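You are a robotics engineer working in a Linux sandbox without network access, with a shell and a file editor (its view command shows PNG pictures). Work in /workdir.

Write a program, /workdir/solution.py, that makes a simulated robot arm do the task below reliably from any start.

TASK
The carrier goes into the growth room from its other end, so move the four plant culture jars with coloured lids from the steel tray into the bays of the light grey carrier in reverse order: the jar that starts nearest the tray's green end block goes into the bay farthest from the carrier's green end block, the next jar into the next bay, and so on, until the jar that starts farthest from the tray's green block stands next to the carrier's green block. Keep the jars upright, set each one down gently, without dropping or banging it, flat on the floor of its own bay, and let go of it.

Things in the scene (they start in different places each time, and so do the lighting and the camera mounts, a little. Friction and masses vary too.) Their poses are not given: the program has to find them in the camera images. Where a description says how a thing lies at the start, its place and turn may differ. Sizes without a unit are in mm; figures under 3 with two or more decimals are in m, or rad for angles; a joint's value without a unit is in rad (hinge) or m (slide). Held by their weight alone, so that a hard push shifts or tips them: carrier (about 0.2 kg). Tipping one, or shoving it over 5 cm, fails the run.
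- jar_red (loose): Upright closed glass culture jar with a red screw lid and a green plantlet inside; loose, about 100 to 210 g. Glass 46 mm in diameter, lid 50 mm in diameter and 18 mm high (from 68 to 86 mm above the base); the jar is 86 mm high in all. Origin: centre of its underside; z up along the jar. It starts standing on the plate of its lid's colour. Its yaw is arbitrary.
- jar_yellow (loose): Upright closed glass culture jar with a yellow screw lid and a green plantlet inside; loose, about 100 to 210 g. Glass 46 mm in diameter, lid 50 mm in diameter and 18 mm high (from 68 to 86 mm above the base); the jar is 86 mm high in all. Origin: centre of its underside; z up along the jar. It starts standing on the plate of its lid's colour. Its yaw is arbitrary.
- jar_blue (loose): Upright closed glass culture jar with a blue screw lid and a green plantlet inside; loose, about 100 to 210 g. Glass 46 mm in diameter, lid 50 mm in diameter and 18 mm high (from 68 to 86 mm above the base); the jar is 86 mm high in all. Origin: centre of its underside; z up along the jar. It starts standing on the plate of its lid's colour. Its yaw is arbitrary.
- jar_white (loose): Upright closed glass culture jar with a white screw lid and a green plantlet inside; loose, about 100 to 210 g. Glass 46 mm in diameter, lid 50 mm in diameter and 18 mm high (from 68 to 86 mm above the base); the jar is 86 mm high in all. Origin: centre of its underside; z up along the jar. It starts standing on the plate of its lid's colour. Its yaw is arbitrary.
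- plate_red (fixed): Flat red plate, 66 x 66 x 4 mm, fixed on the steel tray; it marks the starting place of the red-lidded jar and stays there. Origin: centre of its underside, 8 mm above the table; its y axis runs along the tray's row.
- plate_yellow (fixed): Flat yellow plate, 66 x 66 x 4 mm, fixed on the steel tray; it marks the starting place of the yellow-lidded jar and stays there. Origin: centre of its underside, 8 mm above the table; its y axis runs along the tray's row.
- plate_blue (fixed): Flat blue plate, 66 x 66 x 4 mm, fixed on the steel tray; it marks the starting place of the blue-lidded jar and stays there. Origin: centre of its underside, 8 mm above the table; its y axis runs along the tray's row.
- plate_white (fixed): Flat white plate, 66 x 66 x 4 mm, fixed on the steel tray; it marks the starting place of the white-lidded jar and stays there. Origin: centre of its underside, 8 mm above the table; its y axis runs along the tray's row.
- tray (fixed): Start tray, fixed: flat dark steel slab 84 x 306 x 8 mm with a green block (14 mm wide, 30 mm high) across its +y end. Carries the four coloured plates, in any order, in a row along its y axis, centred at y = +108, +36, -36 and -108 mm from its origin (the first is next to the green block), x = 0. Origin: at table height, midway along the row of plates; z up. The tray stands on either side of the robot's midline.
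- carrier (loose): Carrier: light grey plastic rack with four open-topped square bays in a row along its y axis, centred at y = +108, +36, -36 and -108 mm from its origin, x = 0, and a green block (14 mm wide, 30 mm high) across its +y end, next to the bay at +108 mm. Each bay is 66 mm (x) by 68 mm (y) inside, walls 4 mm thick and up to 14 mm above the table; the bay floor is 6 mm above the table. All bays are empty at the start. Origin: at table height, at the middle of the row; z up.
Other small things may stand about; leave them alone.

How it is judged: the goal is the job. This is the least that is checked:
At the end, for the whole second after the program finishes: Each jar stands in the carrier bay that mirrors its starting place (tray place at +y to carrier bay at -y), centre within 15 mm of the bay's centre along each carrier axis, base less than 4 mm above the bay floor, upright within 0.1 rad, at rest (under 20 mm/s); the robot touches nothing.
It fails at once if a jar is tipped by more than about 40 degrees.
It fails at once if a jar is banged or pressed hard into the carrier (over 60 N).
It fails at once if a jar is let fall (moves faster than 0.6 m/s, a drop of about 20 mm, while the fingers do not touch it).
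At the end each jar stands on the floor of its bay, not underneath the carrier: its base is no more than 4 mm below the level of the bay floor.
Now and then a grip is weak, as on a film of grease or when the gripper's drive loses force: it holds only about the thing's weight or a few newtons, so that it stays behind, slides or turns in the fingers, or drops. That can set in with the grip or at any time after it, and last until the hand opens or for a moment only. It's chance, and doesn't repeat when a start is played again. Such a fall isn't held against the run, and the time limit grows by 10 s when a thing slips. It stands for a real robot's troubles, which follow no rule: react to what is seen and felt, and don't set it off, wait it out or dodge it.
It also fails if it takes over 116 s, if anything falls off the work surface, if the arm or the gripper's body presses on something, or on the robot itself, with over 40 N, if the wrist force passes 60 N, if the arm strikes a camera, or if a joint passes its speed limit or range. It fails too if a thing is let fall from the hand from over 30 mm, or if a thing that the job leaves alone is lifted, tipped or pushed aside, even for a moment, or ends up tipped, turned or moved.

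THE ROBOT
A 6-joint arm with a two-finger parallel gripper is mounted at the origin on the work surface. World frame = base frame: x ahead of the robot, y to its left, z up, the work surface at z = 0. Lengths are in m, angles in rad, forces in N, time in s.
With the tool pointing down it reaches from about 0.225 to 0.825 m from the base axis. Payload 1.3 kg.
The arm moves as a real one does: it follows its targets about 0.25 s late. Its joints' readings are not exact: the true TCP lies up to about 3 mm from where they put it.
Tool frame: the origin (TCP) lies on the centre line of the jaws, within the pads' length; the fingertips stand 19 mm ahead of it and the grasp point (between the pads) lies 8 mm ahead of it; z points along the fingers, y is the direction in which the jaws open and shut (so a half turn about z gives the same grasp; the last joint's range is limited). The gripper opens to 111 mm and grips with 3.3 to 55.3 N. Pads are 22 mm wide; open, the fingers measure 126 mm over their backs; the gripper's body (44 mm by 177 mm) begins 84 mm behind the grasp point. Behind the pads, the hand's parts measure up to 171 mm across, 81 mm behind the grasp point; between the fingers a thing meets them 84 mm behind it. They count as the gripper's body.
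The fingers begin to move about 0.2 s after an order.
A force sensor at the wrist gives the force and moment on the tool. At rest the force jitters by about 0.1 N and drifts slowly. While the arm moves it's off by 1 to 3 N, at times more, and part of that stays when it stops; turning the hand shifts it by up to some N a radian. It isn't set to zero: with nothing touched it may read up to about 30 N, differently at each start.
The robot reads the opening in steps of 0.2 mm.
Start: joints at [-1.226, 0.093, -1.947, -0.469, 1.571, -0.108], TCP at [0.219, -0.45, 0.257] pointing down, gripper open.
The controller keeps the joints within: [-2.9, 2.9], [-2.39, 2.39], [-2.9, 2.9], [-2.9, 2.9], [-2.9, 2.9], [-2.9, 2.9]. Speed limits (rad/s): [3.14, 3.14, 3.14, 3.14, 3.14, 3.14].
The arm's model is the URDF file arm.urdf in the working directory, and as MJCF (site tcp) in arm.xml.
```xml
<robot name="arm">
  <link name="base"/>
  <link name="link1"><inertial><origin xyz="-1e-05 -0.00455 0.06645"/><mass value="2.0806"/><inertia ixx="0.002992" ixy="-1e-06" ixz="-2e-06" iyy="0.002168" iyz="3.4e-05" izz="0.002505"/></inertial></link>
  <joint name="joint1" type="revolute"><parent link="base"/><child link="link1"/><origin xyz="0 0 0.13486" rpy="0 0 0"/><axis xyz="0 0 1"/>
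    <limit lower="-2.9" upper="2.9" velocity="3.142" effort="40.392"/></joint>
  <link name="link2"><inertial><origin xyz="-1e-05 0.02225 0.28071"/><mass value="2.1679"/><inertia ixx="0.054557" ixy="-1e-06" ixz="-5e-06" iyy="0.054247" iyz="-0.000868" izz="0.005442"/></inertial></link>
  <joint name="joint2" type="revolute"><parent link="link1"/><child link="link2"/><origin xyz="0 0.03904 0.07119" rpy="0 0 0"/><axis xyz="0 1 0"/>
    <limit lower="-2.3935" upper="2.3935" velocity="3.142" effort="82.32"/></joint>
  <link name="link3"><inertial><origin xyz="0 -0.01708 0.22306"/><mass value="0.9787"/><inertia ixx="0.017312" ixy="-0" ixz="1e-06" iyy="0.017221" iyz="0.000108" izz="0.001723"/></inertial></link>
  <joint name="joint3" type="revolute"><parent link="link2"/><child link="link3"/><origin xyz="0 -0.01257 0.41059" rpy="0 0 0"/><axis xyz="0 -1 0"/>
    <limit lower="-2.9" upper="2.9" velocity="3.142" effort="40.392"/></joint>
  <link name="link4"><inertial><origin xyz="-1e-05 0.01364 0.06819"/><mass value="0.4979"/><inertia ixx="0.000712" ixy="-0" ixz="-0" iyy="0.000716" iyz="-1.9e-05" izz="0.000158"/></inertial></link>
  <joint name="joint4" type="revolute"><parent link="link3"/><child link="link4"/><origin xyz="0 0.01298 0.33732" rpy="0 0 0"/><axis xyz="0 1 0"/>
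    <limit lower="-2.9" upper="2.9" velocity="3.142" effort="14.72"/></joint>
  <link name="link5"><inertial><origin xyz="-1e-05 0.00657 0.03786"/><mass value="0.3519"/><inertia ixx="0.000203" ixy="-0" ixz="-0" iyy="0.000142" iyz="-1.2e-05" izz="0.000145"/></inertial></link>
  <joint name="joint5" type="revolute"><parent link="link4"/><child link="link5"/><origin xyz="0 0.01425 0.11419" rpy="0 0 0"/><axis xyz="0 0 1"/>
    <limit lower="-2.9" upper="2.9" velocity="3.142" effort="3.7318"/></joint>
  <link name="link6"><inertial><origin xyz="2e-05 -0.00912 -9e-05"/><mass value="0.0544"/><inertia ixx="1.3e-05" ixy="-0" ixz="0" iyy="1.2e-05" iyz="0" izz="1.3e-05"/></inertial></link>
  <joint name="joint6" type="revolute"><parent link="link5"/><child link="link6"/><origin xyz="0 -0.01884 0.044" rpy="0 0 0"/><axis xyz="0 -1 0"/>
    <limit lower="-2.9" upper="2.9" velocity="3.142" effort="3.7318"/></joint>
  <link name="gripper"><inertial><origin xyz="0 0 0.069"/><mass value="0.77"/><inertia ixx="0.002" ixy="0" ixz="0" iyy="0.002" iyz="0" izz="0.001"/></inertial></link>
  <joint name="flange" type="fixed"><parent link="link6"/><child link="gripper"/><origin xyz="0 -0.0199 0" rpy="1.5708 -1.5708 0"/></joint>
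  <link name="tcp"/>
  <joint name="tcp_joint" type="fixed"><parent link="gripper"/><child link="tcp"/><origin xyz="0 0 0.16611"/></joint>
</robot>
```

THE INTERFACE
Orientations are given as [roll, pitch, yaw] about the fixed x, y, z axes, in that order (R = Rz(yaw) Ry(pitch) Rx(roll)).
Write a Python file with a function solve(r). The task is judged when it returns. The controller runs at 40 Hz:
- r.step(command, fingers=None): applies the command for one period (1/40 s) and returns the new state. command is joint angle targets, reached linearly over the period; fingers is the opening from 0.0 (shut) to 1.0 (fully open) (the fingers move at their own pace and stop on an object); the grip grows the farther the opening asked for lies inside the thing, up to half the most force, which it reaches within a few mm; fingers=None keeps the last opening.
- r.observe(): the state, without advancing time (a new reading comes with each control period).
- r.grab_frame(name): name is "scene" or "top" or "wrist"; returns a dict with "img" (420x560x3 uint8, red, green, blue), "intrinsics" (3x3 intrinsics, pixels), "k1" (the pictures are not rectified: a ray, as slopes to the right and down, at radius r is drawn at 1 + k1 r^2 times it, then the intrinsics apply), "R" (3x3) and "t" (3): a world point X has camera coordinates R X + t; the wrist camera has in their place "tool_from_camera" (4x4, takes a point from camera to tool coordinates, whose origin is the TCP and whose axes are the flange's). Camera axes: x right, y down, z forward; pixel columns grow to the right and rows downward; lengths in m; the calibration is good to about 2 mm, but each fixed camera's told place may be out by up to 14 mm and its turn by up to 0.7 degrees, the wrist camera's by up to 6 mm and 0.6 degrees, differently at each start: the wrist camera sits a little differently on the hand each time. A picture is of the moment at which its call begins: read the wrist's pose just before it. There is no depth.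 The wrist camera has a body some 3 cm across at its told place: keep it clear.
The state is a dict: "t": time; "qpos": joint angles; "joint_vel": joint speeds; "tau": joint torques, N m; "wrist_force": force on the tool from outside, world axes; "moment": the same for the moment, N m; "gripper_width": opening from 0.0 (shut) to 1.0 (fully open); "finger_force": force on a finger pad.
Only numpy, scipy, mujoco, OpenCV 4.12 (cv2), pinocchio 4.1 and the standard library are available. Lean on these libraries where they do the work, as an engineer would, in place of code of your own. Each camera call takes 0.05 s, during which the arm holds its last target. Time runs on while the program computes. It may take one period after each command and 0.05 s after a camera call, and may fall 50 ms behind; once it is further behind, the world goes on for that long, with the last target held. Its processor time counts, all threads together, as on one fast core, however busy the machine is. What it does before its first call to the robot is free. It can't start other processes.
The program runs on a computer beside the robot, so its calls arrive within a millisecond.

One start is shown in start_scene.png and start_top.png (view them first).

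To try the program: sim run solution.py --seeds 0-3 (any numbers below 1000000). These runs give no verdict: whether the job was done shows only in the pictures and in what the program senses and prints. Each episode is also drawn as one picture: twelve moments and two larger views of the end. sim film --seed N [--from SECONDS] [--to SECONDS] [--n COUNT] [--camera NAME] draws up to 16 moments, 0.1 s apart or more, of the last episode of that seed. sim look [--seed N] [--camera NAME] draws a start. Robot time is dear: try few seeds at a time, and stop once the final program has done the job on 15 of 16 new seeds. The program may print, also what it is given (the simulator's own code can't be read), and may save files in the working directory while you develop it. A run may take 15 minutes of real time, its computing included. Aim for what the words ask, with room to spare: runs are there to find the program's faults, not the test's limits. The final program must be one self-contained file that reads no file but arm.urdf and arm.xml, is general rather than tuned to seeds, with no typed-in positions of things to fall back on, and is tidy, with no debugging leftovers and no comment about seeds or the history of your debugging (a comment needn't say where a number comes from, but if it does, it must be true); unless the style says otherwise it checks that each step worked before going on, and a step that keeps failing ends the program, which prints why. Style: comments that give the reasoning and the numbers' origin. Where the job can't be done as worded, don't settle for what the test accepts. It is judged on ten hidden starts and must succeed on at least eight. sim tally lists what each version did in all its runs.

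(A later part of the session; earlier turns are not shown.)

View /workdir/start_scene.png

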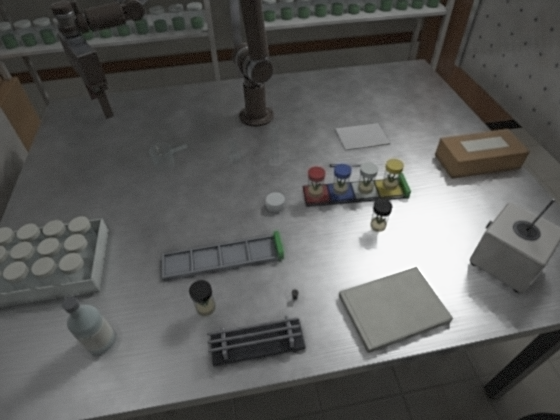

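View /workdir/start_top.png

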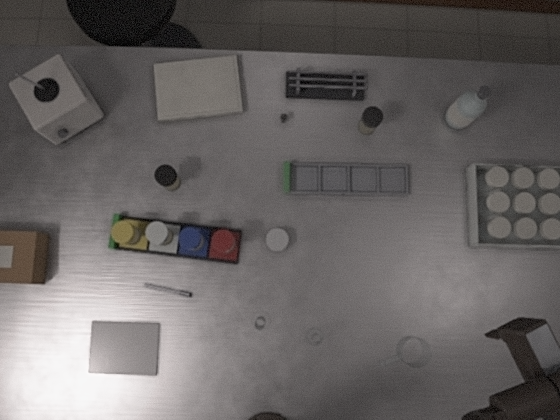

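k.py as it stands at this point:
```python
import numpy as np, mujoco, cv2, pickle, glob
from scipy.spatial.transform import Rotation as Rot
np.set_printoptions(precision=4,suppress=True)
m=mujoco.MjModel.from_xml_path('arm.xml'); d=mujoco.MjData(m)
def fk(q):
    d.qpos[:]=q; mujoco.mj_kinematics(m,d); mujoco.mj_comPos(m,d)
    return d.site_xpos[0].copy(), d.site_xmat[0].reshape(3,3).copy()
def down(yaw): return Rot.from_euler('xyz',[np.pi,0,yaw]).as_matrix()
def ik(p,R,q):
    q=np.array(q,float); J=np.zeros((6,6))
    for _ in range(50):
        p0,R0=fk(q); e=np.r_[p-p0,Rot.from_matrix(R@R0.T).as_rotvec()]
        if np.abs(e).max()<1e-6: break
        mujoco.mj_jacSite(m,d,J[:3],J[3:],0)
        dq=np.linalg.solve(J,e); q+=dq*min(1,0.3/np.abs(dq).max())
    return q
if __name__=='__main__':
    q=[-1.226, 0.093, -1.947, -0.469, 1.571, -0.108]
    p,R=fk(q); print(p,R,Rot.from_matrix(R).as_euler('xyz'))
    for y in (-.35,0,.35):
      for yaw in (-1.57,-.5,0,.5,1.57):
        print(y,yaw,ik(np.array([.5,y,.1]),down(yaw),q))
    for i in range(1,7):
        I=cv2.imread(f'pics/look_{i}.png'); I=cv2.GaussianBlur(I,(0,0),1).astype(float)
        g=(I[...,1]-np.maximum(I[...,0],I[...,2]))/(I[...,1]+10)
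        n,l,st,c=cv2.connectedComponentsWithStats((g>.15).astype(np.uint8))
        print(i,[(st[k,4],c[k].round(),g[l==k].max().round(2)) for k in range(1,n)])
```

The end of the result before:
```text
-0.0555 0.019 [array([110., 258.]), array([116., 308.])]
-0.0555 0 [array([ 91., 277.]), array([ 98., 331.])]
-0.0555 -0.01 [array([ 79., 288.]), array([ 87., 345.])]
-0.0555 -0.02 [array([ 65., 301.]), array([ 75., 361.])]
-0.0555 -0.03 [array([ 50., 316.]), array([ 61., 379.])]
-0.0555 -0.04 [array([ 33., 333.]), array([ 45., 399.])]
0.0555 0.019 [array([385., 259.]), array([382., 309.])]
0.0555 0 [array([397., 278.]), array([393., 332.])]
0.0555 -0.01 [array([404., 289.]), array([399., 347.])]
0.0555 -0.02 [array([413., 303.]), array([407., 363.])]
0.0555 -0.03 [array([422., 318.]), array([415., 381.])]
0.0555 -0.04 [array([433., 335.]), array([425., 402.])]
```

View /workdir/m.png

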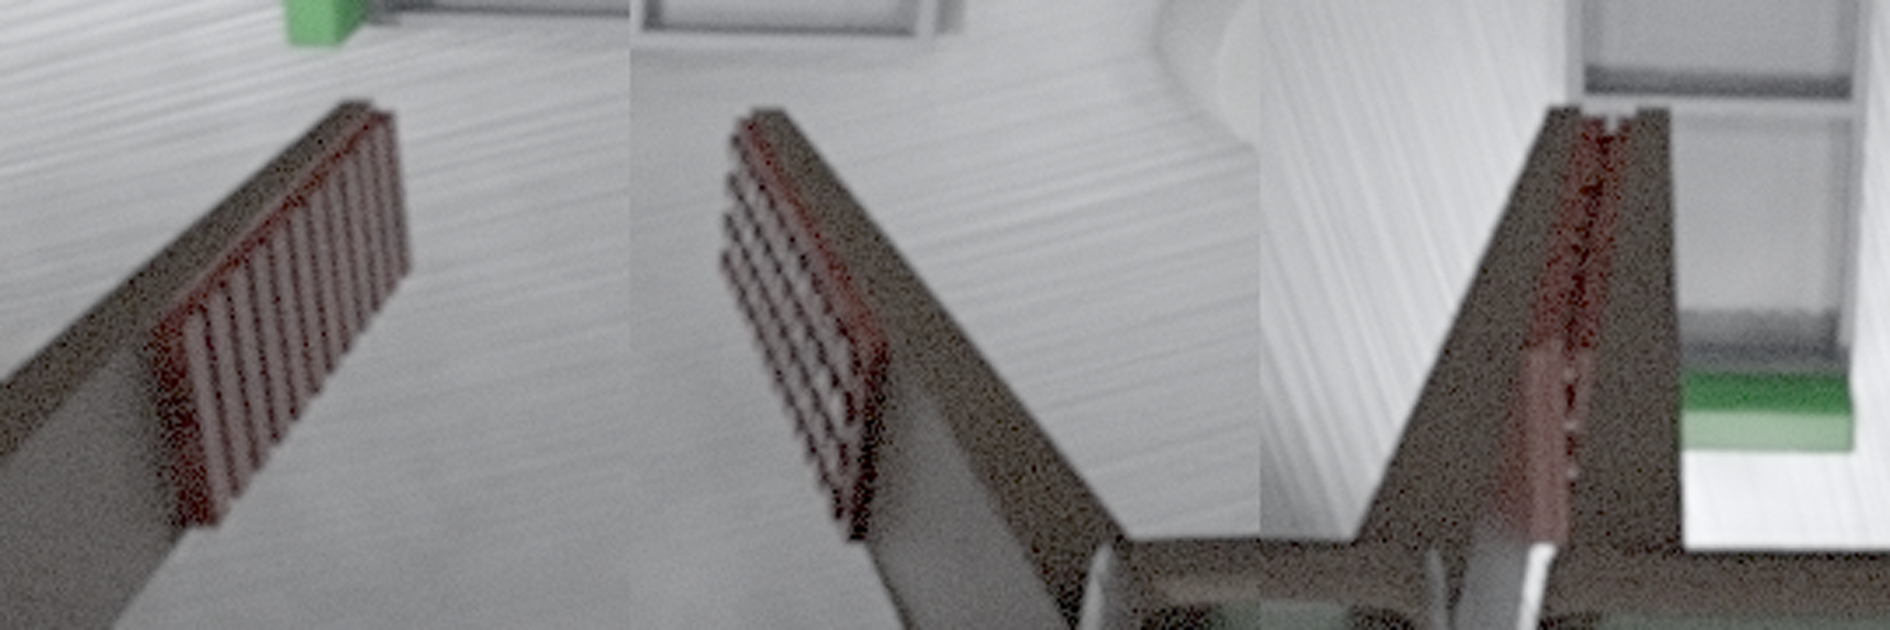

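```bash
cd /workdir; cat > vis.py <<'E'
"""Move four culture jars from the tray into the carrier, in reverse order.

1. The top camera gives the racks' rough places and the order of the jars.
2. The wrist camera looks at each rack with the hand turned three ways. One fit over
   those pictures gives the jars, the carrier and the error of the camera's mount.
3. Each jar is gripped by its glass, carried over the others, lowered until the wrist
   feels the bay's floor, and let go. Every step is checked by sight or by touch.

Lengths are in m, angles in rad, forces in N.
"""
from dataclasses import dataclass

import cv2
import mujoco
import numpy as np
from scipy.optimize import least_squares
from scipy.spatial.transform import Rotation

cv2.setNumThreads(1)  # the time of all threads is charged, so more of them gain nothing

# Sizes from the task description.
COLOURS = ("red", "yellow", "blue", "white")
JAR_HEIGHT, GLASS_DIAMETER, LID_RADIUS = 0.086, 0.046, 0.025
PLATE_TOP, BAY_FLOOR, WALL_TOP, BLOCK_TOP = 0.012, 0.006, 0.014, 0.030
SLOT_Y = np.array([0.108, 0.036, -0.036, -0.108])  # counted from the green block
WALL_X, WALL_Y = 0.035, np.array([0.072, 0.0, -0.072, -0.144])  # mid-lines of 4 mm walls
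BLOCK_Y = 0.153  # the last wall ends at 146 mm, then half the block's 14 mm
FULL_OPENING = 0.111


class Failure(Exception):
    """A step that cannot be completed; the message says why."""


def turn(yaw):
    """2-D rotation matrix."""
    return np.array([[np.cos(yaw), -np.sin(yaw)], [np.sin(yaw), np.cos(yaw)]])


def place(pose, xy):
    """Points of a rack with pose (x, y, yaw) in world coordinates."""
    return pose[:2] + np.asarray(xy) @ turn(pose[2]).T


def heading(v):
    return np.arctan2(v[1], v[0])


# ---------------------------------------------------------------------------- vision

class View:
    """A picture and the pose of its camera. All that is looked for lies on level planes
    of known height, so the work is done in the world's x and y on such a plane."""

    def __init__(self, frame, tool=None, mount_error=np.zeros(6)):
        self.image = frame["img"].astype(np.float32)
        self.K, self.k1 = frame["intrinsics"], frame["k1"]
        self.tool = tool
        if tool is None:
            self.R, self.eye = frame["R"].T, -frame["R"].T @ frame["t"]
        else:
            self.mount = frame["tool_from_camera"]
            self.correct(mount_error)

    def correct(self, mount_error):
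        """Pose a wrist view, with the told mount shifted and turned by mount_error."""
        p, R = self.tool
        self.eye = p + R @ (self.mount[:3, 3] + mount_error[:3])
        self.R = R @ Rotation.from_rotvec(mount_error[3:]).as_matrix() @ self.mount[:3, :3]

    def rays(self, xy, z):
        """Rays to points of a plane, in camera axes, at unit depth."""
        points = np.concatenate([xy, np.full(xy.shape[:-1] + (1,), z)], axis=-1)
        local = (points - self.eye) @ self.R
        return local / local[..., 2:]

    def hit(self, rays, z):
        """Where rays meet a plane."""
        d = rays @ self.R.T
        return self.eye[:2] + d[..., :2] * (z - self.eye[2]) / d[..., 2:]

    def pixel_rays(self, pixels):
        slopes = cv2.undistortPoints(np.asarray(pixels, float).reshape(-1, 1, 2), self.K,
                                     np.array([self.k1, 0, 0, 0]))[:, 0]
        return np.c_[slopes, np.ones(len(slopes))]

    def sample(self, xy, z):
        """Colours at a 2-D array of points of a plane, and which of them are in the picture."""
        slopes = self.rays(xy, z)[..., :2]
        r2 = np.minimum((slopes ** 2).sum(-1, keepdims=True), 1.0)  # keeps the lens model one-to-one
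        uv = slopes * (1 + self.k1 * r2) * np.diag(self.K)[:2] + self.K[:2, 2]
        inside = ((uv > 1) & (uv < np.array(self.image.shape[1::-1]) - 2)).all(-1)
        colours = cv2.remap(self.image, uv.astype(np.float32), None, cv2.INTER_LINEAR,
                            borderMode=cv2.BORDER_REPLICATE)
        return colours, inside


def grid(centre, reach, pitch):
    """Square of points about centre; world x runs along the columns, y along the rows."""
    offsets = np.arange(-round(reach / pitch), round(reach / pitch) + 1) * pitch
    return np.asarray(centre)[:2] + np.stack(np.meshgrid(offsets, offsets), axis=-1)


def colour_mask(rgb, colour):
    """Which pixels have this colour. Hue and saturation hardly change with the lighting."""
    hue, saturation, value = cv2.split(cv2.cvtColor(rgb, cv2.COLOR_RGB2HSV))
    if colour == "white":
        return (saturation < 0.22) & (value > 70)
    centre, tolerance = {"red": (358, 18), "yellow": (47, 13), "green": (122, 30),
                         "blue": (228, 25)}[colour]
    return (np.abs((hue - centre + 180) % 360 - 180) < tolerance) & (saturation > 0.33) & (value > 25)


def lid_scores(view, colour, centre, reach, z, pitch=0.001):
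    """For each point of a grid, how much it looks like the middle of a lid's top (0 to 1).

    A lid often lies against a plate of its own colour, so its colour alone does not place
    it. The score is how well the edges' directions, however faint, follow the lid's circle,
    times the share of the disc that has the right colour."""
    margin = round(LID_RADIUS / pitch) + 4
    xy = grid(centre, (round(reach / pitch) + margin) * pitch, pitch)
    rgb, inside = view.sample(xy, z)
    rgb = cv2.GaussianBlur(rgb, (0, 0), 0.8)
    log = np.log(rgb + 20)
    gx, gy = (cv2.Sobel(log, -1, *order, scale=1 / 8) for order in ((1, 0), (0, 1)))
    # Edge direction as a doubled angle (blind to sign), faded out at the level of the noise.
    weight = inside / ((gx * gx + gy * gy).sum(-1) + 0.025 ** 2)
    cos2, sin2 = (gx * gx - gy * gy).sum(-1) * weight, 2 * (gx * gy).sum(-1) * weight
    dx, dy = np.moveaxis(grid((0, 0), margin * pitch, pitch), -1, 0)
    radius, angle = np.hypot(dx, dy), np.arctan2(dy, dx)
    ring = np.exp(-((radius - LID_RADIUS) / pitch) ** 2)
    disc = 1.0 * (radius < 0.85 * LID_RADIUS)

    def total(image, kernel):
        return cv2.filter2D(image.astype(np.float32), -1, kernel)[margin:-margin, margin:-margin]

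    roundness = (total(cos2, ring * np.cos(2 * angle)) + total(sin2, ring * np.sin(2 * angle))) / ring.sum()
    share = total(colour_mask(rgb, colour) & inside, disc) / disc.sum()
    return xy[margin:-margin, margin:-margin], roundness * share ** 2


def find_lid(view, colour, centre, reach, z, pitch=0.001):
    """The best lid of this colour near centre, or None."""
    xy, score = lid_scores(view, colour, centre, reach, z, pitch)
    best = np.unravel_index(score.argmax(), score.shape)
    if DEBUG: print('   lid', colour, round(float(score[best]), 2))
    return xy[best] if score[best] > 0.35 else None


def strongest(view, points, normals, z, reach, response):
    """Search across a contour at each point; return the rays to the peaks of response
    (a function of the log-colour profiles) and which of the points gave a clear one."""
    offsets = np.arange(-reach - 0.004, reach + 0.0041, 0.00025)  # 4 mm spare for the filters
    across = points[:, None] + offsets[:, None] * normals[:, None]
    along = 0.001 * normals[:, None, ::-1] * [-1, 1]
    rgb, inside = zip(*(view.sample(across + k * along, z) for k in (-1, 0, 1)))
    profiles = cv2.GaussianBlur(np.log(np.mean(rgb, axis=0) + 20), (13, 1), 2)
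    value = response(profiles)[:, 16:-16]
    peak = value.argmax(1)
    clear = inside[1].all(1) & (peak > 0) & (peak < value.shape[1] - 1) & (value.max(1) > 0.04)
    return view.rays(across[np.arange(len(points)), peak + 16][clear], z), clear


def step_response(profiles):
    """Change of colour over 1.5 mm."""
    return np.linalg.norm(np.roll(profiles, 3, 1) - np.roll(profiles, -3, 1), axis=-1)


def ridge_response(profiles):
    """Brightness of a 4 mm wall top over what lies 3.5 mm to either side of its middle."""
    grey = cv2.blur(profiles.mean(-1), (9, 1))
    return grey - (np.roll(grey, 14, 1) + np.roll(grey, -14, 1)) / 2


def rim_rays(view, centre, z, reach=0.003):
    """Rays to the rim of a lid's top. Where the lid's side faces the camera its lower edge
    would be taken for the rim, so that part is left out."""
    angles = np.linspace(0, 2 * np.pi, 60, endpoint=False)
    normals = np.c_[np.cos(angles), np.sin(angles)]
    normals = normals[normals @ (view.eye[:2] - centre) < LID_RADIUS]
    return strongest(view, centre + LID_RADIUS * normals, normals, z, reach, step_response)[0]


def rim_errors(view, rays, centre, z):
    return np.linalg.norm(view.hit(rays, z) - centre, axis=1) - LID_RADIUS


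# Points on the carrier's wall tops, away from the crossings, and the direction across each wall.
# The wall against the green block is left out: the block hides or shades it.
WALL_POINTS = np.array(
    [(x, y + d) for x in (-WALL_X, WALL_X) for y in SLOT_Y for d in np.linspace(-0.024, 0.024, 7)]
    + [(d, y) for y in WALL_Y for d in np.linspace(-0.024, 0.024, 7)])
WALL_NORMALS = np.where(np.abs(WALL_POINTS[:, :1]) == WALL_X, [1.0, 0.0], [0.0, 1.0])


def find_carrier(view, guess, reach, swing):
    """Slide and turn the grid of wall tops about a guess; return the best pose and its score."""
    pitch = 0.001
    local = grid((0, 0), 0.16 + reach, pitch)
    middle, n = len(local) // 2, round(reach / pitch)
    half = round((0.04 + reach + 0.15 * swing) / pitch) + 6
    rgb, inside = view.sample(place(guess, local[:, middle - half:middle + half + 1]), WALL_TOP)
    grey = np.log(rgb.mean(-1) + 20)
    ridges = []
    for axis, blur in ((1, (3, 7)), (0, (7, 3))):
        g = cv2.blur(grey, blur)
        # Clipped, so that no single strong edge outvotes the grid.
        ridges.append(np.clip(g - (np.roll(g, 4, axis) + np.roll(g, -4, axis)) / 2, -0.1, 0.1) * inside)
    best = (-np.inf, None)
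    for yaw in np.arange(-swing, swing + 1e-9, 0.01):
        cells = np.rint(WALL_POINTS @ turn(yaw).T / pitch).astype(int) + [half, middle]
        score = sum(ridges[int(normal[1])][v - n:v + n + 1, u - n:u + n + 1]
                    for (u, v), normal in zip(cells, WALL_NORMALS)) / (0.1 * len(cells))
        v, u = np.unravel_index(score.argmax(), score.shape)
        if score[v, u] > best[0]:
            best = (score[v, u], np.r_[place(guess, (np.array([u, v]) - n) * pitch), guess[2] + yaw])
    return best[1], best[0]


def wall_rays(view, pose):
    return strongest(view, place(pose, WALL_POINTS), WALL_NORMALS @ turn(pose[2]).T, WALL_TOP,
                     0.004, ridge_response)


def wall_errors(view, rays, which, pose):
    local = (view.hit(rays, WALL_TOP) - pose[:2]) @ turn(pose[2])
    return ((local - WALL_POINTS[which]) * WALL_NORMALS[which]).sum(1)


def robust_fit(errors, start):
    """Least squares in mm that shrugs off points on the wrong edge."""
    return least_squares(lambda x: 1000 * errors(x), start, loss="soft_l1", f_scale=0.4,
                         x_scale=0.001, ftol=1e-5, max_nfev=30).x


def green_blocks(view):
    """Centre and direction of each green end block in the top picture."""
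    mask = colour_mask(cv2.GaussianBlur(view.image, (0, 0), 0.8), "green")
    # A lid (25 pixels across) can cut the tray's block in two; growing the mask rejoins it.
    count, labels = cv2.connectedComponents(cv2.dilate(mask.astype(np.uint8), np.ones((21, 21))))
    blocks = []
    for label in range(1, count):
        pixels = np.argwhere(mask & (labels == label))[:, ::-1]
        if len(pixels) >= 25:
            points = view.hit(view.pixel_rays(pixels), 0.8 * BLOCK_TOP)  # the top, and some of a side
            centre = points.mean(0)
            blocks.append((centre, heading(np.linalg.svd(points - centre, full_matrices=False)[2][0])))
    return blocks


def read_layout(top):
    """Rough poses of tray and carrier, and the lid colours counted from the tray's green block."""
    blocks = green_blocks(top)
    if len(blocks) < 2:
        raise Failure("the top camera does not show both green end blocks")
    z = PLATE_TOP + JAR_HEIGHT
    trays = []
    for index, (block, _) in enumerate(blocks):
        # White lids stand elsewhere on the table too: white gets the place the others leave.
        lids = [find_lid(top, colour, block, 0.29, z, 0.002) for colour in COLOURS[:3]]
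        if any(lid is None for lid in lids):
            continue
        lids = np.array(lids)
        distances = np.linalg.norm(lids - block, axis=1)
        slots = np.abs(distances[:, None] - (BLOCK_Y - SLOT_Y)).argmin(1)
        if len(set(slots)) == 3:
            row, origin = np.polyfit(np.r_[SLOT_Y[slots], BLOCK_Y], np.vstack([lids, block]), 1)
            pose = np.r_[origin, heading(row) - np.pi / 2]
            misfit = np.linalg.norm(place(pose, [(0, y) for y in np.r_[SLOT_Y[slots], BLOCK_Y]])
                                    - np.vstack([lids, block]), axis=1).max()
            names = dict(zip(slots, COLOURS))
            trays.append((misfit, index, pose, [names.get(slot, "white") for slot in range(4)]))
    if DEBUG: print('   trays', trays)
    if not trays or min(trays)[0] > 0.025:
        raise Failure("the top camera shows no row of jars beside a green block")
    _, used, tray, order = min(trays)

    # The carrier runs square to another block, on the side where its walls show.
    carriers = [find_carrier(top, np.r_[block - turn(yaw) @ (0, BLOCK_Y), yaw], 0.016, 0.1)
                for index, (block, direction) in enumerate(blocks) if index != used
                for yaw in (direction, direction + np.pi)]
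    if DEBUG: print('   carriers', carriers)
    return tray, order, max(carriers, key=lambda found: found[1])[0]


def measure_layout(tray_views, carrier_views, tray, order, carrier):
    """Fit the camera mount's error, the jars and the carrier to the wrist views together.

    An error of the mount turns with the hand while the things stay put, which tells them apart."""
    z = PLATE_TOP + JAR_HEIGHT
    rims, jars = [], []
    for slot, colour in enumerate(order):
        # 35 mm covers the top camera's error (14 mm and 0.7 degrees at 1.1 m) and the mount's.
        seen = [(view, find_lid(view, colour, place(tray, (0, SLOT_Y[slot])), 0.035, z))
                for view in tray_views]
        seen = [(view, xy) for view, xy in seen if xy is not None]
        if not seen:
            raise Failure(f"the wrist camera does not find the {colour} jar on the tray")
        rims += [(view, rim_rays(view, xy, z), slot) for view, xy in seen]
        jars.append(np.mean([xy for _, xy in seen], axis=0))
    walls = []
    for view in carrier_views:
        pose, score = find_carrier(view, carrier, 0.032, 0.06)
        if DEBUG: print('   carrier', pose, score)
        if score > 0.3:
            walls.append((view, *wall_rays(view, pose)))
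            found = pose
    if len(walls) < 2:
        raise Failure("the wrist camera does not find the carrier's walls")

    def errors(x):
        for view in tray_views + carrier_views:
            view.correct(x[:6])
        return np.concatenate(
            [rim_errors(view, rays, x[9 + 2 * slot:11 + 2 * slot], z) for view, rays, slot in rims]
            + [wall_errors(view, rays, which, x[6:9]) for view, rays, which in walls]
            + [x[:3] * 0.2, x[3:6] * 0.1])  # weak pull to the told mount: 5 mm or 0.01 rad weigh as 1 mm

    x = robust_fit(errors, np.r_[np.zeros(6), found, np.ravel(jars)])
    misfit = np.median(np.abs(errors(x)))
    if DEBUG: print('   misfit', misfit, np.percentile(np.abs(errors(x)), [75, 90, 97]), len(errors(x)))
    if misfit > 0.001:  # about a pixel
        raise Failure(f"the wrist views disagree by {1000 * misfit:.1f} mm")
    return x[:6], x[6:9], x[9:].reshape(4, 2)
E
cat > t1.py <<'E'
import vis,pickle,glob,time,cv2,numpy as np
from vis import *
from k import fk
vis.DEBUG=True
for fn in sorted(glob.glob('data/s_*')):
    o=pickle.load(open(fn,'rb')); t=time.process_time()
    tray,order,car=read_layout(View(o['top'])); print(tray,order,car,time.process_time()-t)
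    V=[View(f,fk(s['qpos'])) for s,f in o['w'][:6]]
    tv,cv=(V[:3],V[3:]) if tray[1]<car[1] else (V[3:],V[:3])
    t=time.process_time(); me,car,jars=measure_layout(tv,cv,tray,order,car); print(me,car,jars,time.process_time()-t)
    for v in cv: print(find_carrier(v,car,.01,.03))
    for v in tv: print([ (lambda a: None if a is None else a-j)(find_lid(v,c,j,.01,.098)) for c,j in zip(order,jars)])
f=dict(o['top'])
for i in range(1,7):
    f['img']=cv2.imread(f'pics/look_{i}.png')[...,::-1]; print(read_layout(View(f)))
E
python3 t1.py
```

```text
Traceback (most recent call last):
  File "/workdir/t1.py", line 7, in <module>
    tray,order,car=read_layout(View(o['top'])); print(tray,order,car,time.process_time()-t)
                   ~~~~~~~~~~~^^^^^^^^^^^^^^^^
  File "/workdir/vis.py", line 255, in read_layout
    raise Failure("the top camera does not show both green end blocks")
vis.Failure: the top camera does not show both green end blocks
```

```bash
cd /workdir; cat > t0.py <<'E'
import cv2,numpy as np,pickle,glob
def hsv(I,pts):
    H=cv2.cvtColor(cv2.GaussianBlur(I.astype(np.float32),(0,0),1),cv2.COLOR_RGB2HSV); return [tuple(round(float(a),2) for a in H[v,u]) for u,v in pts]
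L=lambda i:cv2.imread(f'pics/look_{i}.png')[...,::-1]
print(hsv(L(1),[(281,208),(131,243),(162,236),(193,226),(220,217)]))
print(hsv(L(2),[(142,193),(417,236),(357,219),(390,226),(326,212)]))
print(hsv(L(4),[(126,222),(398,215),(426,224),(338,201),(365,209)]))
print(hsv(L(6),[(135,191),(362,221),(328,221),(395,223),(427,227)]))
M=cv2.imread('m0.png')[...,::-1]
print(hsv(M,[(620,190),(873,628),(635,610),(755,615),(975,637),(240,1110),(250,1000),(260,890),(1050,470)]))
E
python3 t0.py
```

```text
[(119.12, 0.31, 132.68), (50.53, 0.43, 172.51), (0.84, 0.55, 155.56), (50.42, 0.06, 167.23), (224.84, 0.5, 134.99)]
[(120.56, 0.29, 97.51), (42.2, 0.45, 132.27), (0.02, 0.53, 107.39), (9.58, 0.04, 136.42), (228.0, 0.49, 103.92)]
[(120.69, 0.34, 113.66), (41.7, 0.44, 134.3), (0.53, 0.52, 105.48), (19.03, 0.06, 140.89), (226.45, 0.42, 105.22)]
[(119.85, 0.3, 108.59), (43.43, 0.39, 127.44), (0.88, 0.47, 106.83), (16.72, 0.05, 133.87), (229.49, 0.36, 95.84)]
[(123.89, 0.5, 140.17), (44.06, 0.54, 174.09), (359.91, 0.6, 159.76), (57.46, 0.03, 170.93), (224.08, 0.58, 141.75), (60.0, 0.03, 129.99), (43.69, 0.56, 129.3), (224.73, 0.58, 100.49), (214.8, 0.03, 130.62)]
```

```bash
cd /workdir; sed -i 's/(saturation > 0.33)/(saturation > 0.18)/; s/(saturation < 0.22)/(saturation < 0.18)/' vis.py; python3 t1.py
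```

```text
   lid red 0.65
   lid yellow 0.71
   lid blue 0.66
   lid red -0.0
   lid yellow 0.71
   lid blue 0.67
   trays [(np.float64(0.0066960495876881125), 0, array([0.5137, 0.1648, 0.088 ]), ['red', 'white', 'yellow', 'blue'])]
   carriers [(array([0.5047, 0.0127, 3.0218]), np.float32(0.22810267)), (array([ 0.4316, -0.2878,  6.0834]), np.float32(0.9554492))]
[0.5137 0.1648 0.088 ] ['red', 'white', 'yellow', 'blue'] [ 0.4316 -0.2878  6.0834] 0.17884527799999994
   lid red 0.39
   lid red 0.88
   lid red 0.87
   lid white 0.78
   lid white 0.87
   lid white 0.85
   lid yellow 0.81
   lid yellow 0.84
   lid yellow 0.74
   lid blue 0.85
   lid blue 0.81
   lid blue 0.73
   carrier [ 0.4316 -0.2776  6.0734] 0.9999995
   carrier [ 0.4287 -0.277   6.0734] 0.9999995
   carrier [ 0.4281 -0.2799  6.0734] 0.9999995
   misfit 0.0001771473810699756 [0.0004 0.0008 0.0027] 658
[-0.0016 -0.0005  0.0027 -0.0045  0.006   0.0001] [ 0.4296 -0.2786  6.0708] [[0.5117 0.28  ]
 [0.5176 0.2042]
 [0.5172 0.1309]
 [0.5179 0.0646]] 0.24651936900000004
(array([ 0.4294, -0.2796,  6.0608]), np.float32(0.9999995))
(array([ 0.4294, -0.2796,  6.0608]), np.float32(0.9999995))
(array([ 0.4294, -0.2796,  6.0608]), np.float32(0.9999995))
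   lid red 0.33
   lid white 0.77
   lid yellow 0.82
   lid blue 0.84
[None, array([ 0.001, -0.001]), array([0.001, 0.001]), array([ 0.   , -0.001])]
   lid red 0.85
   lid white 0.85
   lid yellow 0.82
   lid blue 0.79
[array([0.   , 0.002]), array([0., 0.]), array([0., 0.]), array([-0.001, -0.001])]
   lid red 0.84
   lid white 0.82
   lid yellow 0.74
   lid blue 0.73
[array([0.   , 0.002]), array([0., 0.]), array([ 0.   , -0.001]), array([0.001, 0.   ])]
   lid red -0.0
   lid yellow -0.0
   lid blue -0.0
   lid red 0.66
   lid yellow 0.81
   lid blue 0.69
   trays [(np.float64(0.003038173077641088), 1, array([ 0.5185, -0.2179, -0.2629]), ['blue', 'red', 'white', 'yellow'])]
   carriers [(array([0.6379, 0.4796, 2.9845]), np.float32(0.06549518)), (array([0.5474, 0.1902, 6.0061]), np.float32(0.68717307))]
[ 0.5185 -0.2179 -0.2629] ['blue', 'red', 'white', 'yellow'] [0.5474 0.1902 6.0061] 0.29082705100000017
   lid blue 0.69
   lid blue 0.7
   lid blue 0.59
   lid red 0.8
   lid red 0.81
   lid red 0.83
   lid white 0.78
   lid white 0.75
   lid white 0.79
   lid yellow 0.67
   lid yellow 0.74
   lid yellow 0.81
   carrier [0.545  0.1783 5.9961] 0.99796957
   carrier [0.5389 0.1822 6.0061] 0.9999995
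   carrier [0.552  0.1847 6.0061] 0.75882334
   misfit 0.0003662031194348759 [0.0008 0.0019 0.0076] 636
[ 0.0019 -0.0016 -0.0014 -0.0019  0.0079  0.0006] [0.5445 0.1818 6.0041] [[ 0.5362 -0.1228]
 [ 0.5174 -0.1881]
 [ 0.5022 -0.2606]
 [ 0.478  -0.3246]] 0.25220506500000006
(array([0.5451, 0.1837, 6.0041]), np.float32(0.99563354))
(array([0.5436, 0.1821, 6.0041]), np.float32(0.99991477))
(array([0.5522, 0.1796, 6.0041]), np.float32(0.7615318))
   lid blue 0.67
   lid red 0.8
   lid white 0.79
   lid yellow 0.69
[array([0.   , 0.002]), array([-0.001, -0.002]), array([0.   , 0.001]), array([0.   , 0.001])]
   lid blue 0.71
   lid red 0.81
   lid white 0.77
   lid yellow 0.74
[array([0.   , 0.001]), array([0., 0.]), array([0., 0.]), array([-0.001,  0.   ])]
   lid blue 0.59
   lid red 0.84
   lid white 0.79
   lid yellow 0.81
[array([-0.001,  0.003]), array([0.001, 0.001]), array([-0.001,  0.   ]), array([0., 0.])]
   lid red 0.6
   lid yellow 0.01
   lid blue 0.66
   lid red 0.6
   lid yellow 0.82
   lid blue 0.67
   trays [(np.float64(0.008686966941280565), 1, array([0.4927, 0.2319, 0.3187]), ['yellow', 'red', 'white', 'blue'])]
   carriers [(array([0.579 , 0.1391, 3.2217]), np.float32(0.11616416)), (array([ 0.5609, -0.1636,  6.2633]), np.float32(0.8805446))]
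(array([0.4927, 0.2319, 0.3187]), ['yellow', 'red', 'white', 'blue'], array([ 0.5609, -0.1636,  6.2633]))
   lid red -0.0
   lid yellow -0.0
   lid blue -0.0
   lid red 0.66
   lid yellow 0.81
   lid blue 0.69
   trays [(np.float64(0.003038173077641088), 1, array([ 0.5185, -0.2179, -0.2629]), ['blue', 'red', 'white', 'yellow'])]
   carriers [(array([0.6379, 0.4796, 2.9845]), np.float32(0.06549518)), (array([0.5474, 0.1902, 6.0061]), np.float32(0.68717307))]
(array([ 0.5185, -0.2179, -0.2629]), ['blue', 'red', 'white', 'yellow'], array([0.5474, 0.1902, 6.0061]))
   lid red 0.64
   lid yellow 0.72
   lid blue 0.66
   lid red -0.0
   lid yellow 0.73
   lid blue 0.67
   trays [(np.float64(0.006024886378490525), 0, array([0.5421, 0.1486, 0.0799]), ['red', 'white', 'yellow', 'blue'])]
   carriers [(array([ 0.5332, -0.006 ,  3.0072]), np.float32(0.24226701)), (array([ 0.4583, -0.3079,  6.0688]), np.float32(0.75853044))]
(array([0.5421, 0.1486, 0.0799]), ['red', 'white', 'yellow', 'blue'], array([ 0.4583, -0.3079,  6.0688]))
   lid red 0.7
   lid yellow 0.67
   lid blue 0.62
   lid red 0.0
   lid yellow 0.0
   lid blue 0.0
   trays [(np.float64(0.0038899219422696995), 0, array([ 0.5461, -0.241 , -0.2577]), ['white', 'blue', 'yellow', 'red'])]
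   carriers [(array([0.5628, 0.5222, 3.0515]), np.float32(0.04282066)), (array([0.4918, 0.2222, 6.0831]), np.float32(0.8786876))]
(array([ 0.5461, -0.241 , -0.2577]), ['white', 'blue', 'yellow', 'red'], array([0.4918, 0.2222, 6.0831]))
   lid red 0.64
   lid yellow 0.86
   lid blue -0.0
   lid red 0.64
   lid yellow 0.87
   lid blue 0.61
   trays [(np.float64(0.0045691948912453565), 1, array([ 0.5098,  0.2384, -0.093 ]), ['blue', 'white', 'yellow', 'red'])]
   carriers [(array([0.7069, 0.1236, 2.8432]), np.float32(0.057482164)), (array([ 0.6428, -0.1894,  6.0348]), np.float32(0.8054095))]
(array([ 0.5098,  0.2384, -0.093 ]), ['blue', 'white', 'yellow', 'red'], array([ 0.6428, -0.1894,  6.0348]))
   lid red 0.0
   lid yellow 0.0
   lid blue 0.0
   lid red 0.63
   lid yellow 0.57
   lid blue 0.64
   trays [(np.float64(0.006173768455406198), 1, array([ 0.5207, -0.2327, -0.0656]), ['red', 'yellow', 'white', 'blue'])]
   carriers [(array([0.6274, 0.4879, 3.0535]), np.float32(0.04750025)), (array([0.5858, 0.1993, 6.1951]), np.float32(0.8688898))]
(array([ 0.5207, -0.2327, -0.0656]), ['red', 'yellow', 'white', 'blue'], array([0.5858, 0.1993, 6.1951]))
```

```bash
cd /workdir; cat > t2.py <<'E'
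import vis,pickle,glob,time,cv2,numpy as np,sys
from vis import *
from k import fk
vis.DEBUG=False
def px(v,rays):
    s=rays[:,:2]; return s*(1+v.k1*(s**2).sum(1,keepdims=True))*np.diag(v.K)[:2]+v.K[:2,2]
fn=sorted(glob.glob('data/s_*'))[int(sys.argv[1])]
o=pickle.load(open(fn,'rb'))
tray,order,car=read_layout(View(o['top']))
V=[View(f,fk(s['qpos'])) for s,f in o['w'][:6]]
tv,cv=(V[:3],V[3:]) if tray[1]<car[1] else (V[3:],V[:3])
me,car,jars=measure_layout(tv,cv,tray,order,car)
out=[]
def dots(I,P,c):
    for p in P: cv2.circle(I,tuple(np.rint((p*2+.5)*16).astype(int)),20,c,-1,cv2.LINE_AA,4)
for v in tv+cv:
    I=cv2.resize(v.image[...,::-1].astype(np.uint8),None,fx=2,fy=2)
    if v in cv:
        dots(I,px(v,v.rays(place(car,WALL_POINTS),WALL_TOP)),(0,0,255)); dots(I,px(v,wall_rays(v,car)[0]),(0,255,0))
    else:
        a=np.linspace(0,6.28,40)
        for j in jars:
            dots(I,px(v,v.rays(j+.025*np.c_[np.cos(a),np.sin(a)],.098)),(255,0,255)); dots(I,px(v,rim_rays(v,j,.098)),(0,255,0))
    out.append(I)
c=lambda I:I[:,370:770]
cv2.imwrite('m.png',np.vstack([np.hstack([c(out[k]),out[k+1],c(out[k+2])]) for k in (0,3)]))
E
python3 t2.py 1
```

View /workdir/m.png

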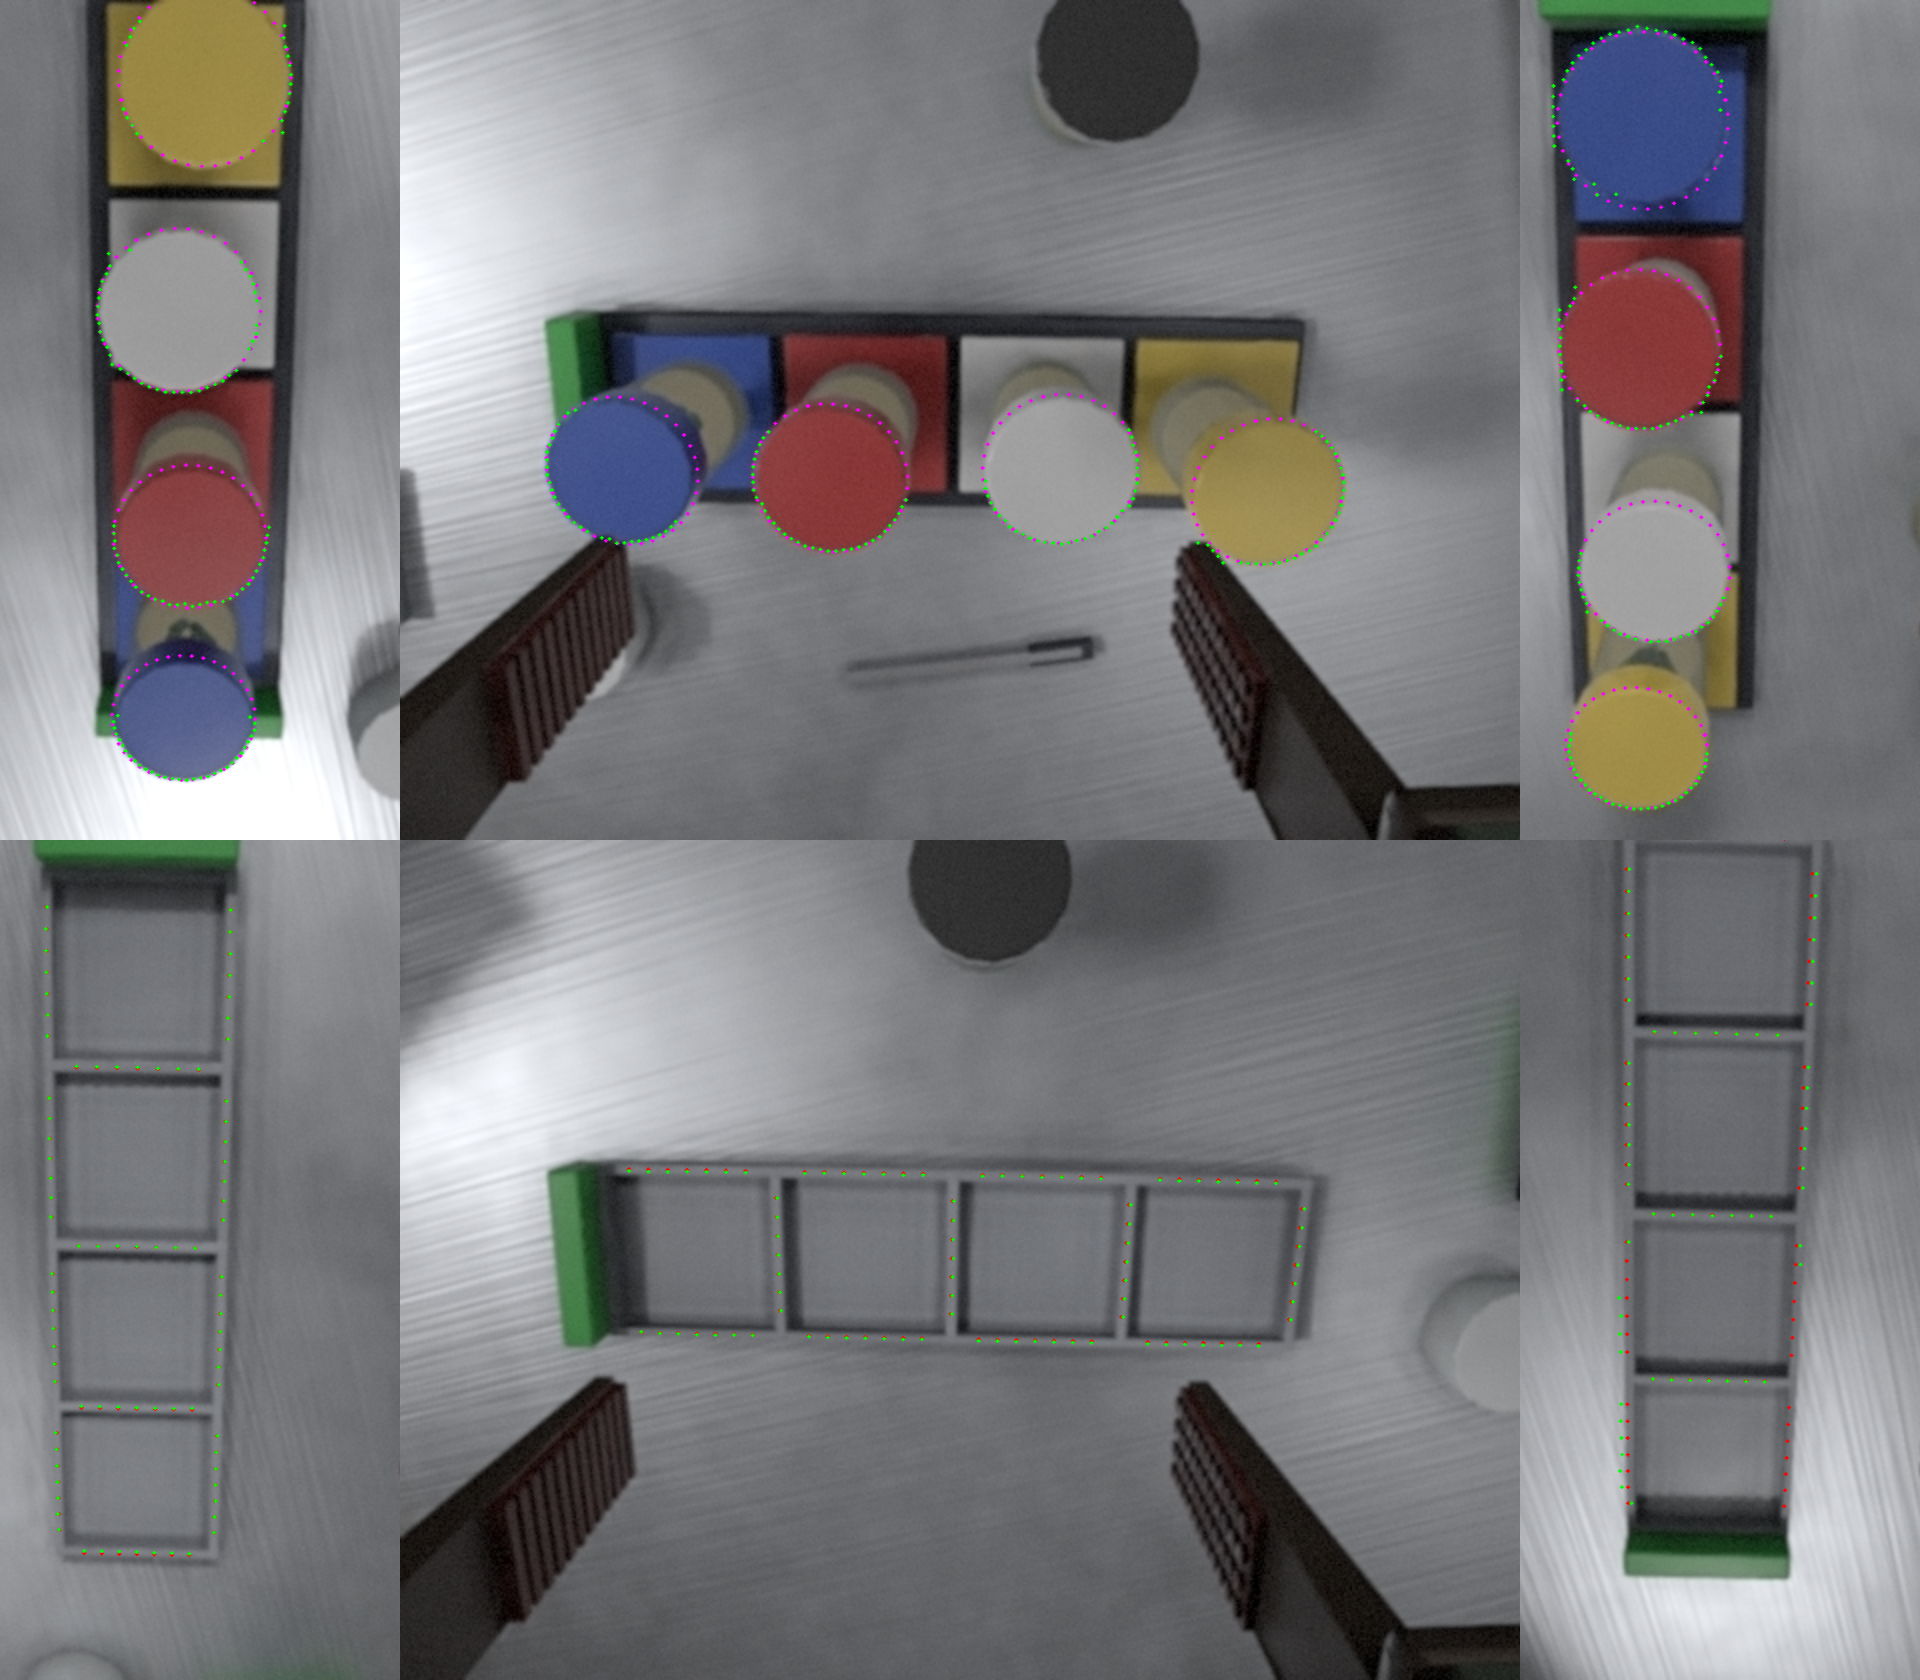

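```bash
cd /workdir; python3 - <<'E'
s=open('vis.py').read()
def rep(a,b):
    global s
    assert a in s,a
    s=s.replace(a,b)
def between(a,b,new):
    global s
    i=s.index(a); j=s.index(b,i); s=s[:i]+new+s[j:]
rep("WALL_X, WALL_Y = 0.035, np.array([0.072, 0.0, -0.072, -0.144])  # mid-lines of 4 mm walls\n","BAY_HALF = np.array([0.033, 0.034])\n")
between("def strongest","def rim_rays",'''def edge_rays(view, points, normals, z, reach, brighter=False):
    """Search across a contour at each point for the sharpest change of colour (or, if brighter,
    the sharpest rise in brightness). Return the rays to the clear ones, and which these are."""
    pitch, spare = 0.00025, 8  # the spare samples at each end feed the filters
    n = round(reach / pitch) + spare
    across = points[:, None] + np.arange(-n, n + 1)[:, None] * pitch * normals[:, None]
    along = 0.001 * normals[:, None, ::-1] * [-1, 1]
    rgb, inside = zip(*(view.sample(across + k * along, z) for k in (-1, 0, 1)))
    profiles = cv2.GaussianBlur(np.log(np.mean(rgb, axis=0) + 20), (9, 1), 1.5)
    change = (np.roll(profiles, -3, 1) - np.roll(profiles, 3, 1))[:, spare:-spare]
    strength = change.mean(-1) if brighter else np.sqrt((change ** 2).mean(-1))
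    peak = strength.argmax(1)
    clear = inside[1].all(1) & (peak > 0) & (peak < strength.shape[1] - 1) & (strength.max(1) > 0.03)
    return view.rays(across[np.arange(len(points)), peak + spare][clear], z), clear


''')
rep("strongest(view, centre + LID_RADIUS * normals, normals, z, reach, step_response)[0]","edge_rays(view, centre + LID_RADIUS * normals, normals, z, reach)[0]")
between("# Points on the carrier's wall","def wall_errors",'''# Points on the upper edges of the bays, away from the corners, each with its direction out of the
# bay. The table may be darker or brighter than the carrier, but inside a bay it is always darker
# than on the wall's top. The edge against the green block is left out: the block hides or shades it.
WALL_POINTS, WALL_NORMALS = map(np.array, zip(*[
    ((0, y) + normal * BAY_HALF + offset * normal[::-1], normal)
    for y in SLOT_Y for normal in np.array([(1, 0), (-1, 0), (0, 1), (0, -1)])
    for offset in np.linspace(-0.024, 0.024, 6) if not (y == SLOT_Y[0] and normal[1] == 1)]))


def find_carrier(view, guess, reach, swing):
    """Slide and turn the bays' edges about a guess; return the best pose and its score (up to 1)."""
    pitch = 0.001
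    local = grid((0, 0), 0.16 + reach, pitch)
    middle, n = len(local) // 2, round(reach / pitch)
    half = round((0.04 + reach + 0.15 * swing) / pitch) + 6
    rgb, inside = view.sample(place(guess, local[:, middle - half:middle + half + 1]), WALL_TOP)
    grey = np.log(rgb.mean(-1) + 20)
    # Rise in brightness over a wall's thickness, saturated so that no strong edge outvotes the rest.
    rises = [np.tanh((np.roll(g, -2, axis) - np.roll(g, 2, axis)) / 0.12) * inside
             for axis, g in ((1, cv2.blur(grey, (1, 7))), (0, cv2.blur(grey, (7, 1))))]
    best = (None, -np.inf)
    for yaw in np.arange(-swing, swing + 1e-9, 0.01):
        cells = np.rint(WALL_POINTS @ turn(yaw).T / pitch).astype(int) + [half, middle]
        score = sum((nx + ny) * rises[abs(ny)][v - n:v + n + 1, u - n:u + n + 1]
                    for (u, v), (nx, ny) in zip(cells.tolist(), WALL_NORMALS.tolist())) / len(cells)
        v, u = np.unravel_index(score.argmax(), score.shape)
        if score[v, u] > best[1]:
            best = (np.r_[place(guess, (np.array([u, v]) - n) * pitch), guess[2] + yaw], score[v, u])
    return best


def wall_rays(view, pose):
    return edge_rays(view, place(pose, WALL_POINTS), WALL_NORMALS @ turn(pose[2]).T, WALL_TOP,
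                     0.003, brighter=True)


''')
rep('loss="soft_l1", f_scale=0.4','loss="cauchy", f_scale=0.6')
open('vis.py','w').write(s)
E
python3 t1.py | grep -v "   lid"
```

```text
   trays [(np.float64(0.0066960495876881125), 0, array([0.5137, 0.1648, 0.088 ]), ['red', 'white', 'yellow', 'blue'])]
   carriers [(array([0.4857, 0.0298, 2.9718]), np.float32(0.22457711)), (array([ 0.4318, -0.2868,  6.0834]), np.float32(0.7886728))]
[0.5137 0.1648 0.088 ] ['red', 'white', 'yellow', 'blue'] [ 0.4318 -0.2868  6.0834] 0.169620231
   carrier [ 0.4306 -0.2774  6.0734] 0.9129896
   carrier [ 0.4287 -0.277   6.0734] 0.95644724
   carrier [ 0.4283 -0.279   6.0734] 0.9670272
   misfit 0.00023288140736570095 [0.0004 0.0008 0.0023] 679
[-0.0013 -0.0005  0.0022 -0.0043  0.0051  0.    ] [ 0.4294 -0.2784  6.0708] [[0.5117 0.2807]
 [0.5175 0.2044]
 [0.5172 0.1308]
 [0.518  0.0642]] 0.263298732
(array([ 0.4306, -0.2777,  6.0708]), np.float32(0.9545848))
(array([ 0.4294, -0.2784,  6.0708]), np.float32(0.97616434))
(array([ 0.4294, -0.2784,  6.0708]), np.float32(0.97592485))
[None, array([ 0.001, -0.001]), array([0.001, 0.001]), array([ 0.   , -0.001])]
[array([0.   , 0.002]), array([0., 0.]), array([0., 0.]), array([-0.001, -0.001])]
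[array([0.   , 0.002]), array([0., 0.]), array([ 0.001, -0.001]), array([0.001, 0.   ])]
   trays [(np.float64(0.003038173077641088), 1, array([ 0.5185, -0.2179, -0.2629]), ['blue', 'red', 'white', 'yellow'])]
   carriers [(array([0.6163, 0.4719, 2.9745]), np.float32(0.04859776)), (array([0.557 , 0.1876, 6.0161]), np.float32(0.7033596))]
[ 0.5185 -0.2179 -0.2629] ['blue', 'red', 'white', 'yellow'] [0.557  0.1876 6.0161] 0.3018402820000001
   carrier [0.544  0.1777 6.0061] 0.9698765
   carrier [0.539  0.1822 6.0061] 0.9672911
   carrier [0.5437 0.1882 6.0061] 0.93814564
   misfit 0.0002774540949907374 [0.0005 0.0009 0.0017] 663
[ 0.0028 -0.0001 -0.0008  0.0041  0.0044  0.0001] [0.544  0.1823 6.0032] [[ 0.5363 -0.1227]
 [ 0.5174 -0.1881]
 [ 0.5023 -0.2606]
 [ 0.4782 -0.3245]] 0.22550488400000002
(array([0.544 , 0.1823, 6.0032]), np.float32(0.9730212))
(array([0.544 , 0.1823, 6.0032]), np.float32(0.96858937))
(array([0.5443, 0.1832, 6.0132]), np.float32(0.9421865))
[array([0.   , 0.002]), array([-0.001, -0.002]), array([0.   , 0.001]), array([0.   , 0.001])]
[array([0.   , 0.001]), array([0.   , 0.001]), array([0., 0.]), array([-0.001,  0.   ])]
[array([-0.001,  0.003]), array([0.001, 0.001]), array([-0.001,  0.   ]), array([0., 0.])]
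   trays [(np.float64(0.008686966941280565), 1, array([0.4927, 0.2319, 0.3187]), ['yellow', 'red', 'white', 'blue'])]
   carriers [(array([0.5524, 0.1587, 3.1517]), np.float32(0.12462121)), (array([ 0.561 , -0.1626,  6.2633]), np.float32(0.7376594))]
(array([0.4927, 0.2319, 0.3187]), ['yellow', 'red', 'white', 'blue'], array([ 0.561 , -0.1626,  6.2633]))
   trays [(np.float64(0.003038173077641088), 1, array([ 0.5185, -0.2179, -0.2629]), ['blue', 'red', 'white', 'yellow'])]
   carriers [(array([0.6163, 0.4719, 2.9745]), np.float32(0.04859776)), (array([0.557 , 0.1876, 6.0161]), np.float32(0.7033596))]
(array([ 0.5185, -0.2179, -0.2629]), ['blue', 'red', 'white', 'yellow'], array([0.557 , 0.1876, 6.0161]))
   trays [(np.float64(0.006024886378490525), 0, array([0.5421, 0.1486, 0.0799]), ['red', 'white', 'yellow', 'blue'])]
   carriers [(array([0.5253, 0.0091, 3.0172]), np.float32(0.20568515)), (array([ 0.4583, -0.3079,  6.0688]), np.float32(0.6089231))]
(array([0.5421, 0.1486, 0.0799]), ['red', 'white', 'yellow', 'blue'], array([ 0.4583, -0.3079,  6.0688]))
   trays [(np.float64(0.0038899219422696995), 0, array([ 0.5461, -0.241 , -0.2577]), ['white', 'blue', 'yellow', 'red'])]
   carriers [(array([0.5552, 0.5043, 2.8715]), np.float32(0.051363997)), (array([0.4918, 0.2222, 6.0931]), np.float32(0.70845807))]
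(array([ 0.5461, -0.241 , -0.2577]), ['white', 'blue', 'yellow', 'red'], array([0.4918, 0.2222, 6.0931]))
   trays [(np.float64(0.0045691948912453565), 1, array([ 0.5098,  0.2384, -0.093 ]), ['blue', 'white', 'yellow', 'red'])]
   carriers [(array([0.7211, 0.1147, 2.8532]), np.float32(0.04764239)), (array([ 0.6428, -0.1894,  6.0348]), np.float32(0.66489637))]
(array([ 0.5098,  0.2384, -0.093 ]), ['blue', 'white', 'yellow', 'red'], array([ 0.6428, -0.1894,  6.0348]))
   trays [(np.float64(0.006173768455406198), 1, array([ 0.5207, -0.2327, -0.0656]), ['red', 'yellow', 'white', 'blue'])]
   carriers [(array([0.6254, 0.5001, 3.0035]), np.float32(0.061950203)), (array([0.5858, 0.1993, 6.1851]), np.float32(0.70714223))]
(array([ 0.5207, -0.2327, -0.0656]), ['red', 'yellow', 'white', 'blue'], array([0.5858, 0.1993, 6.1851]))
```

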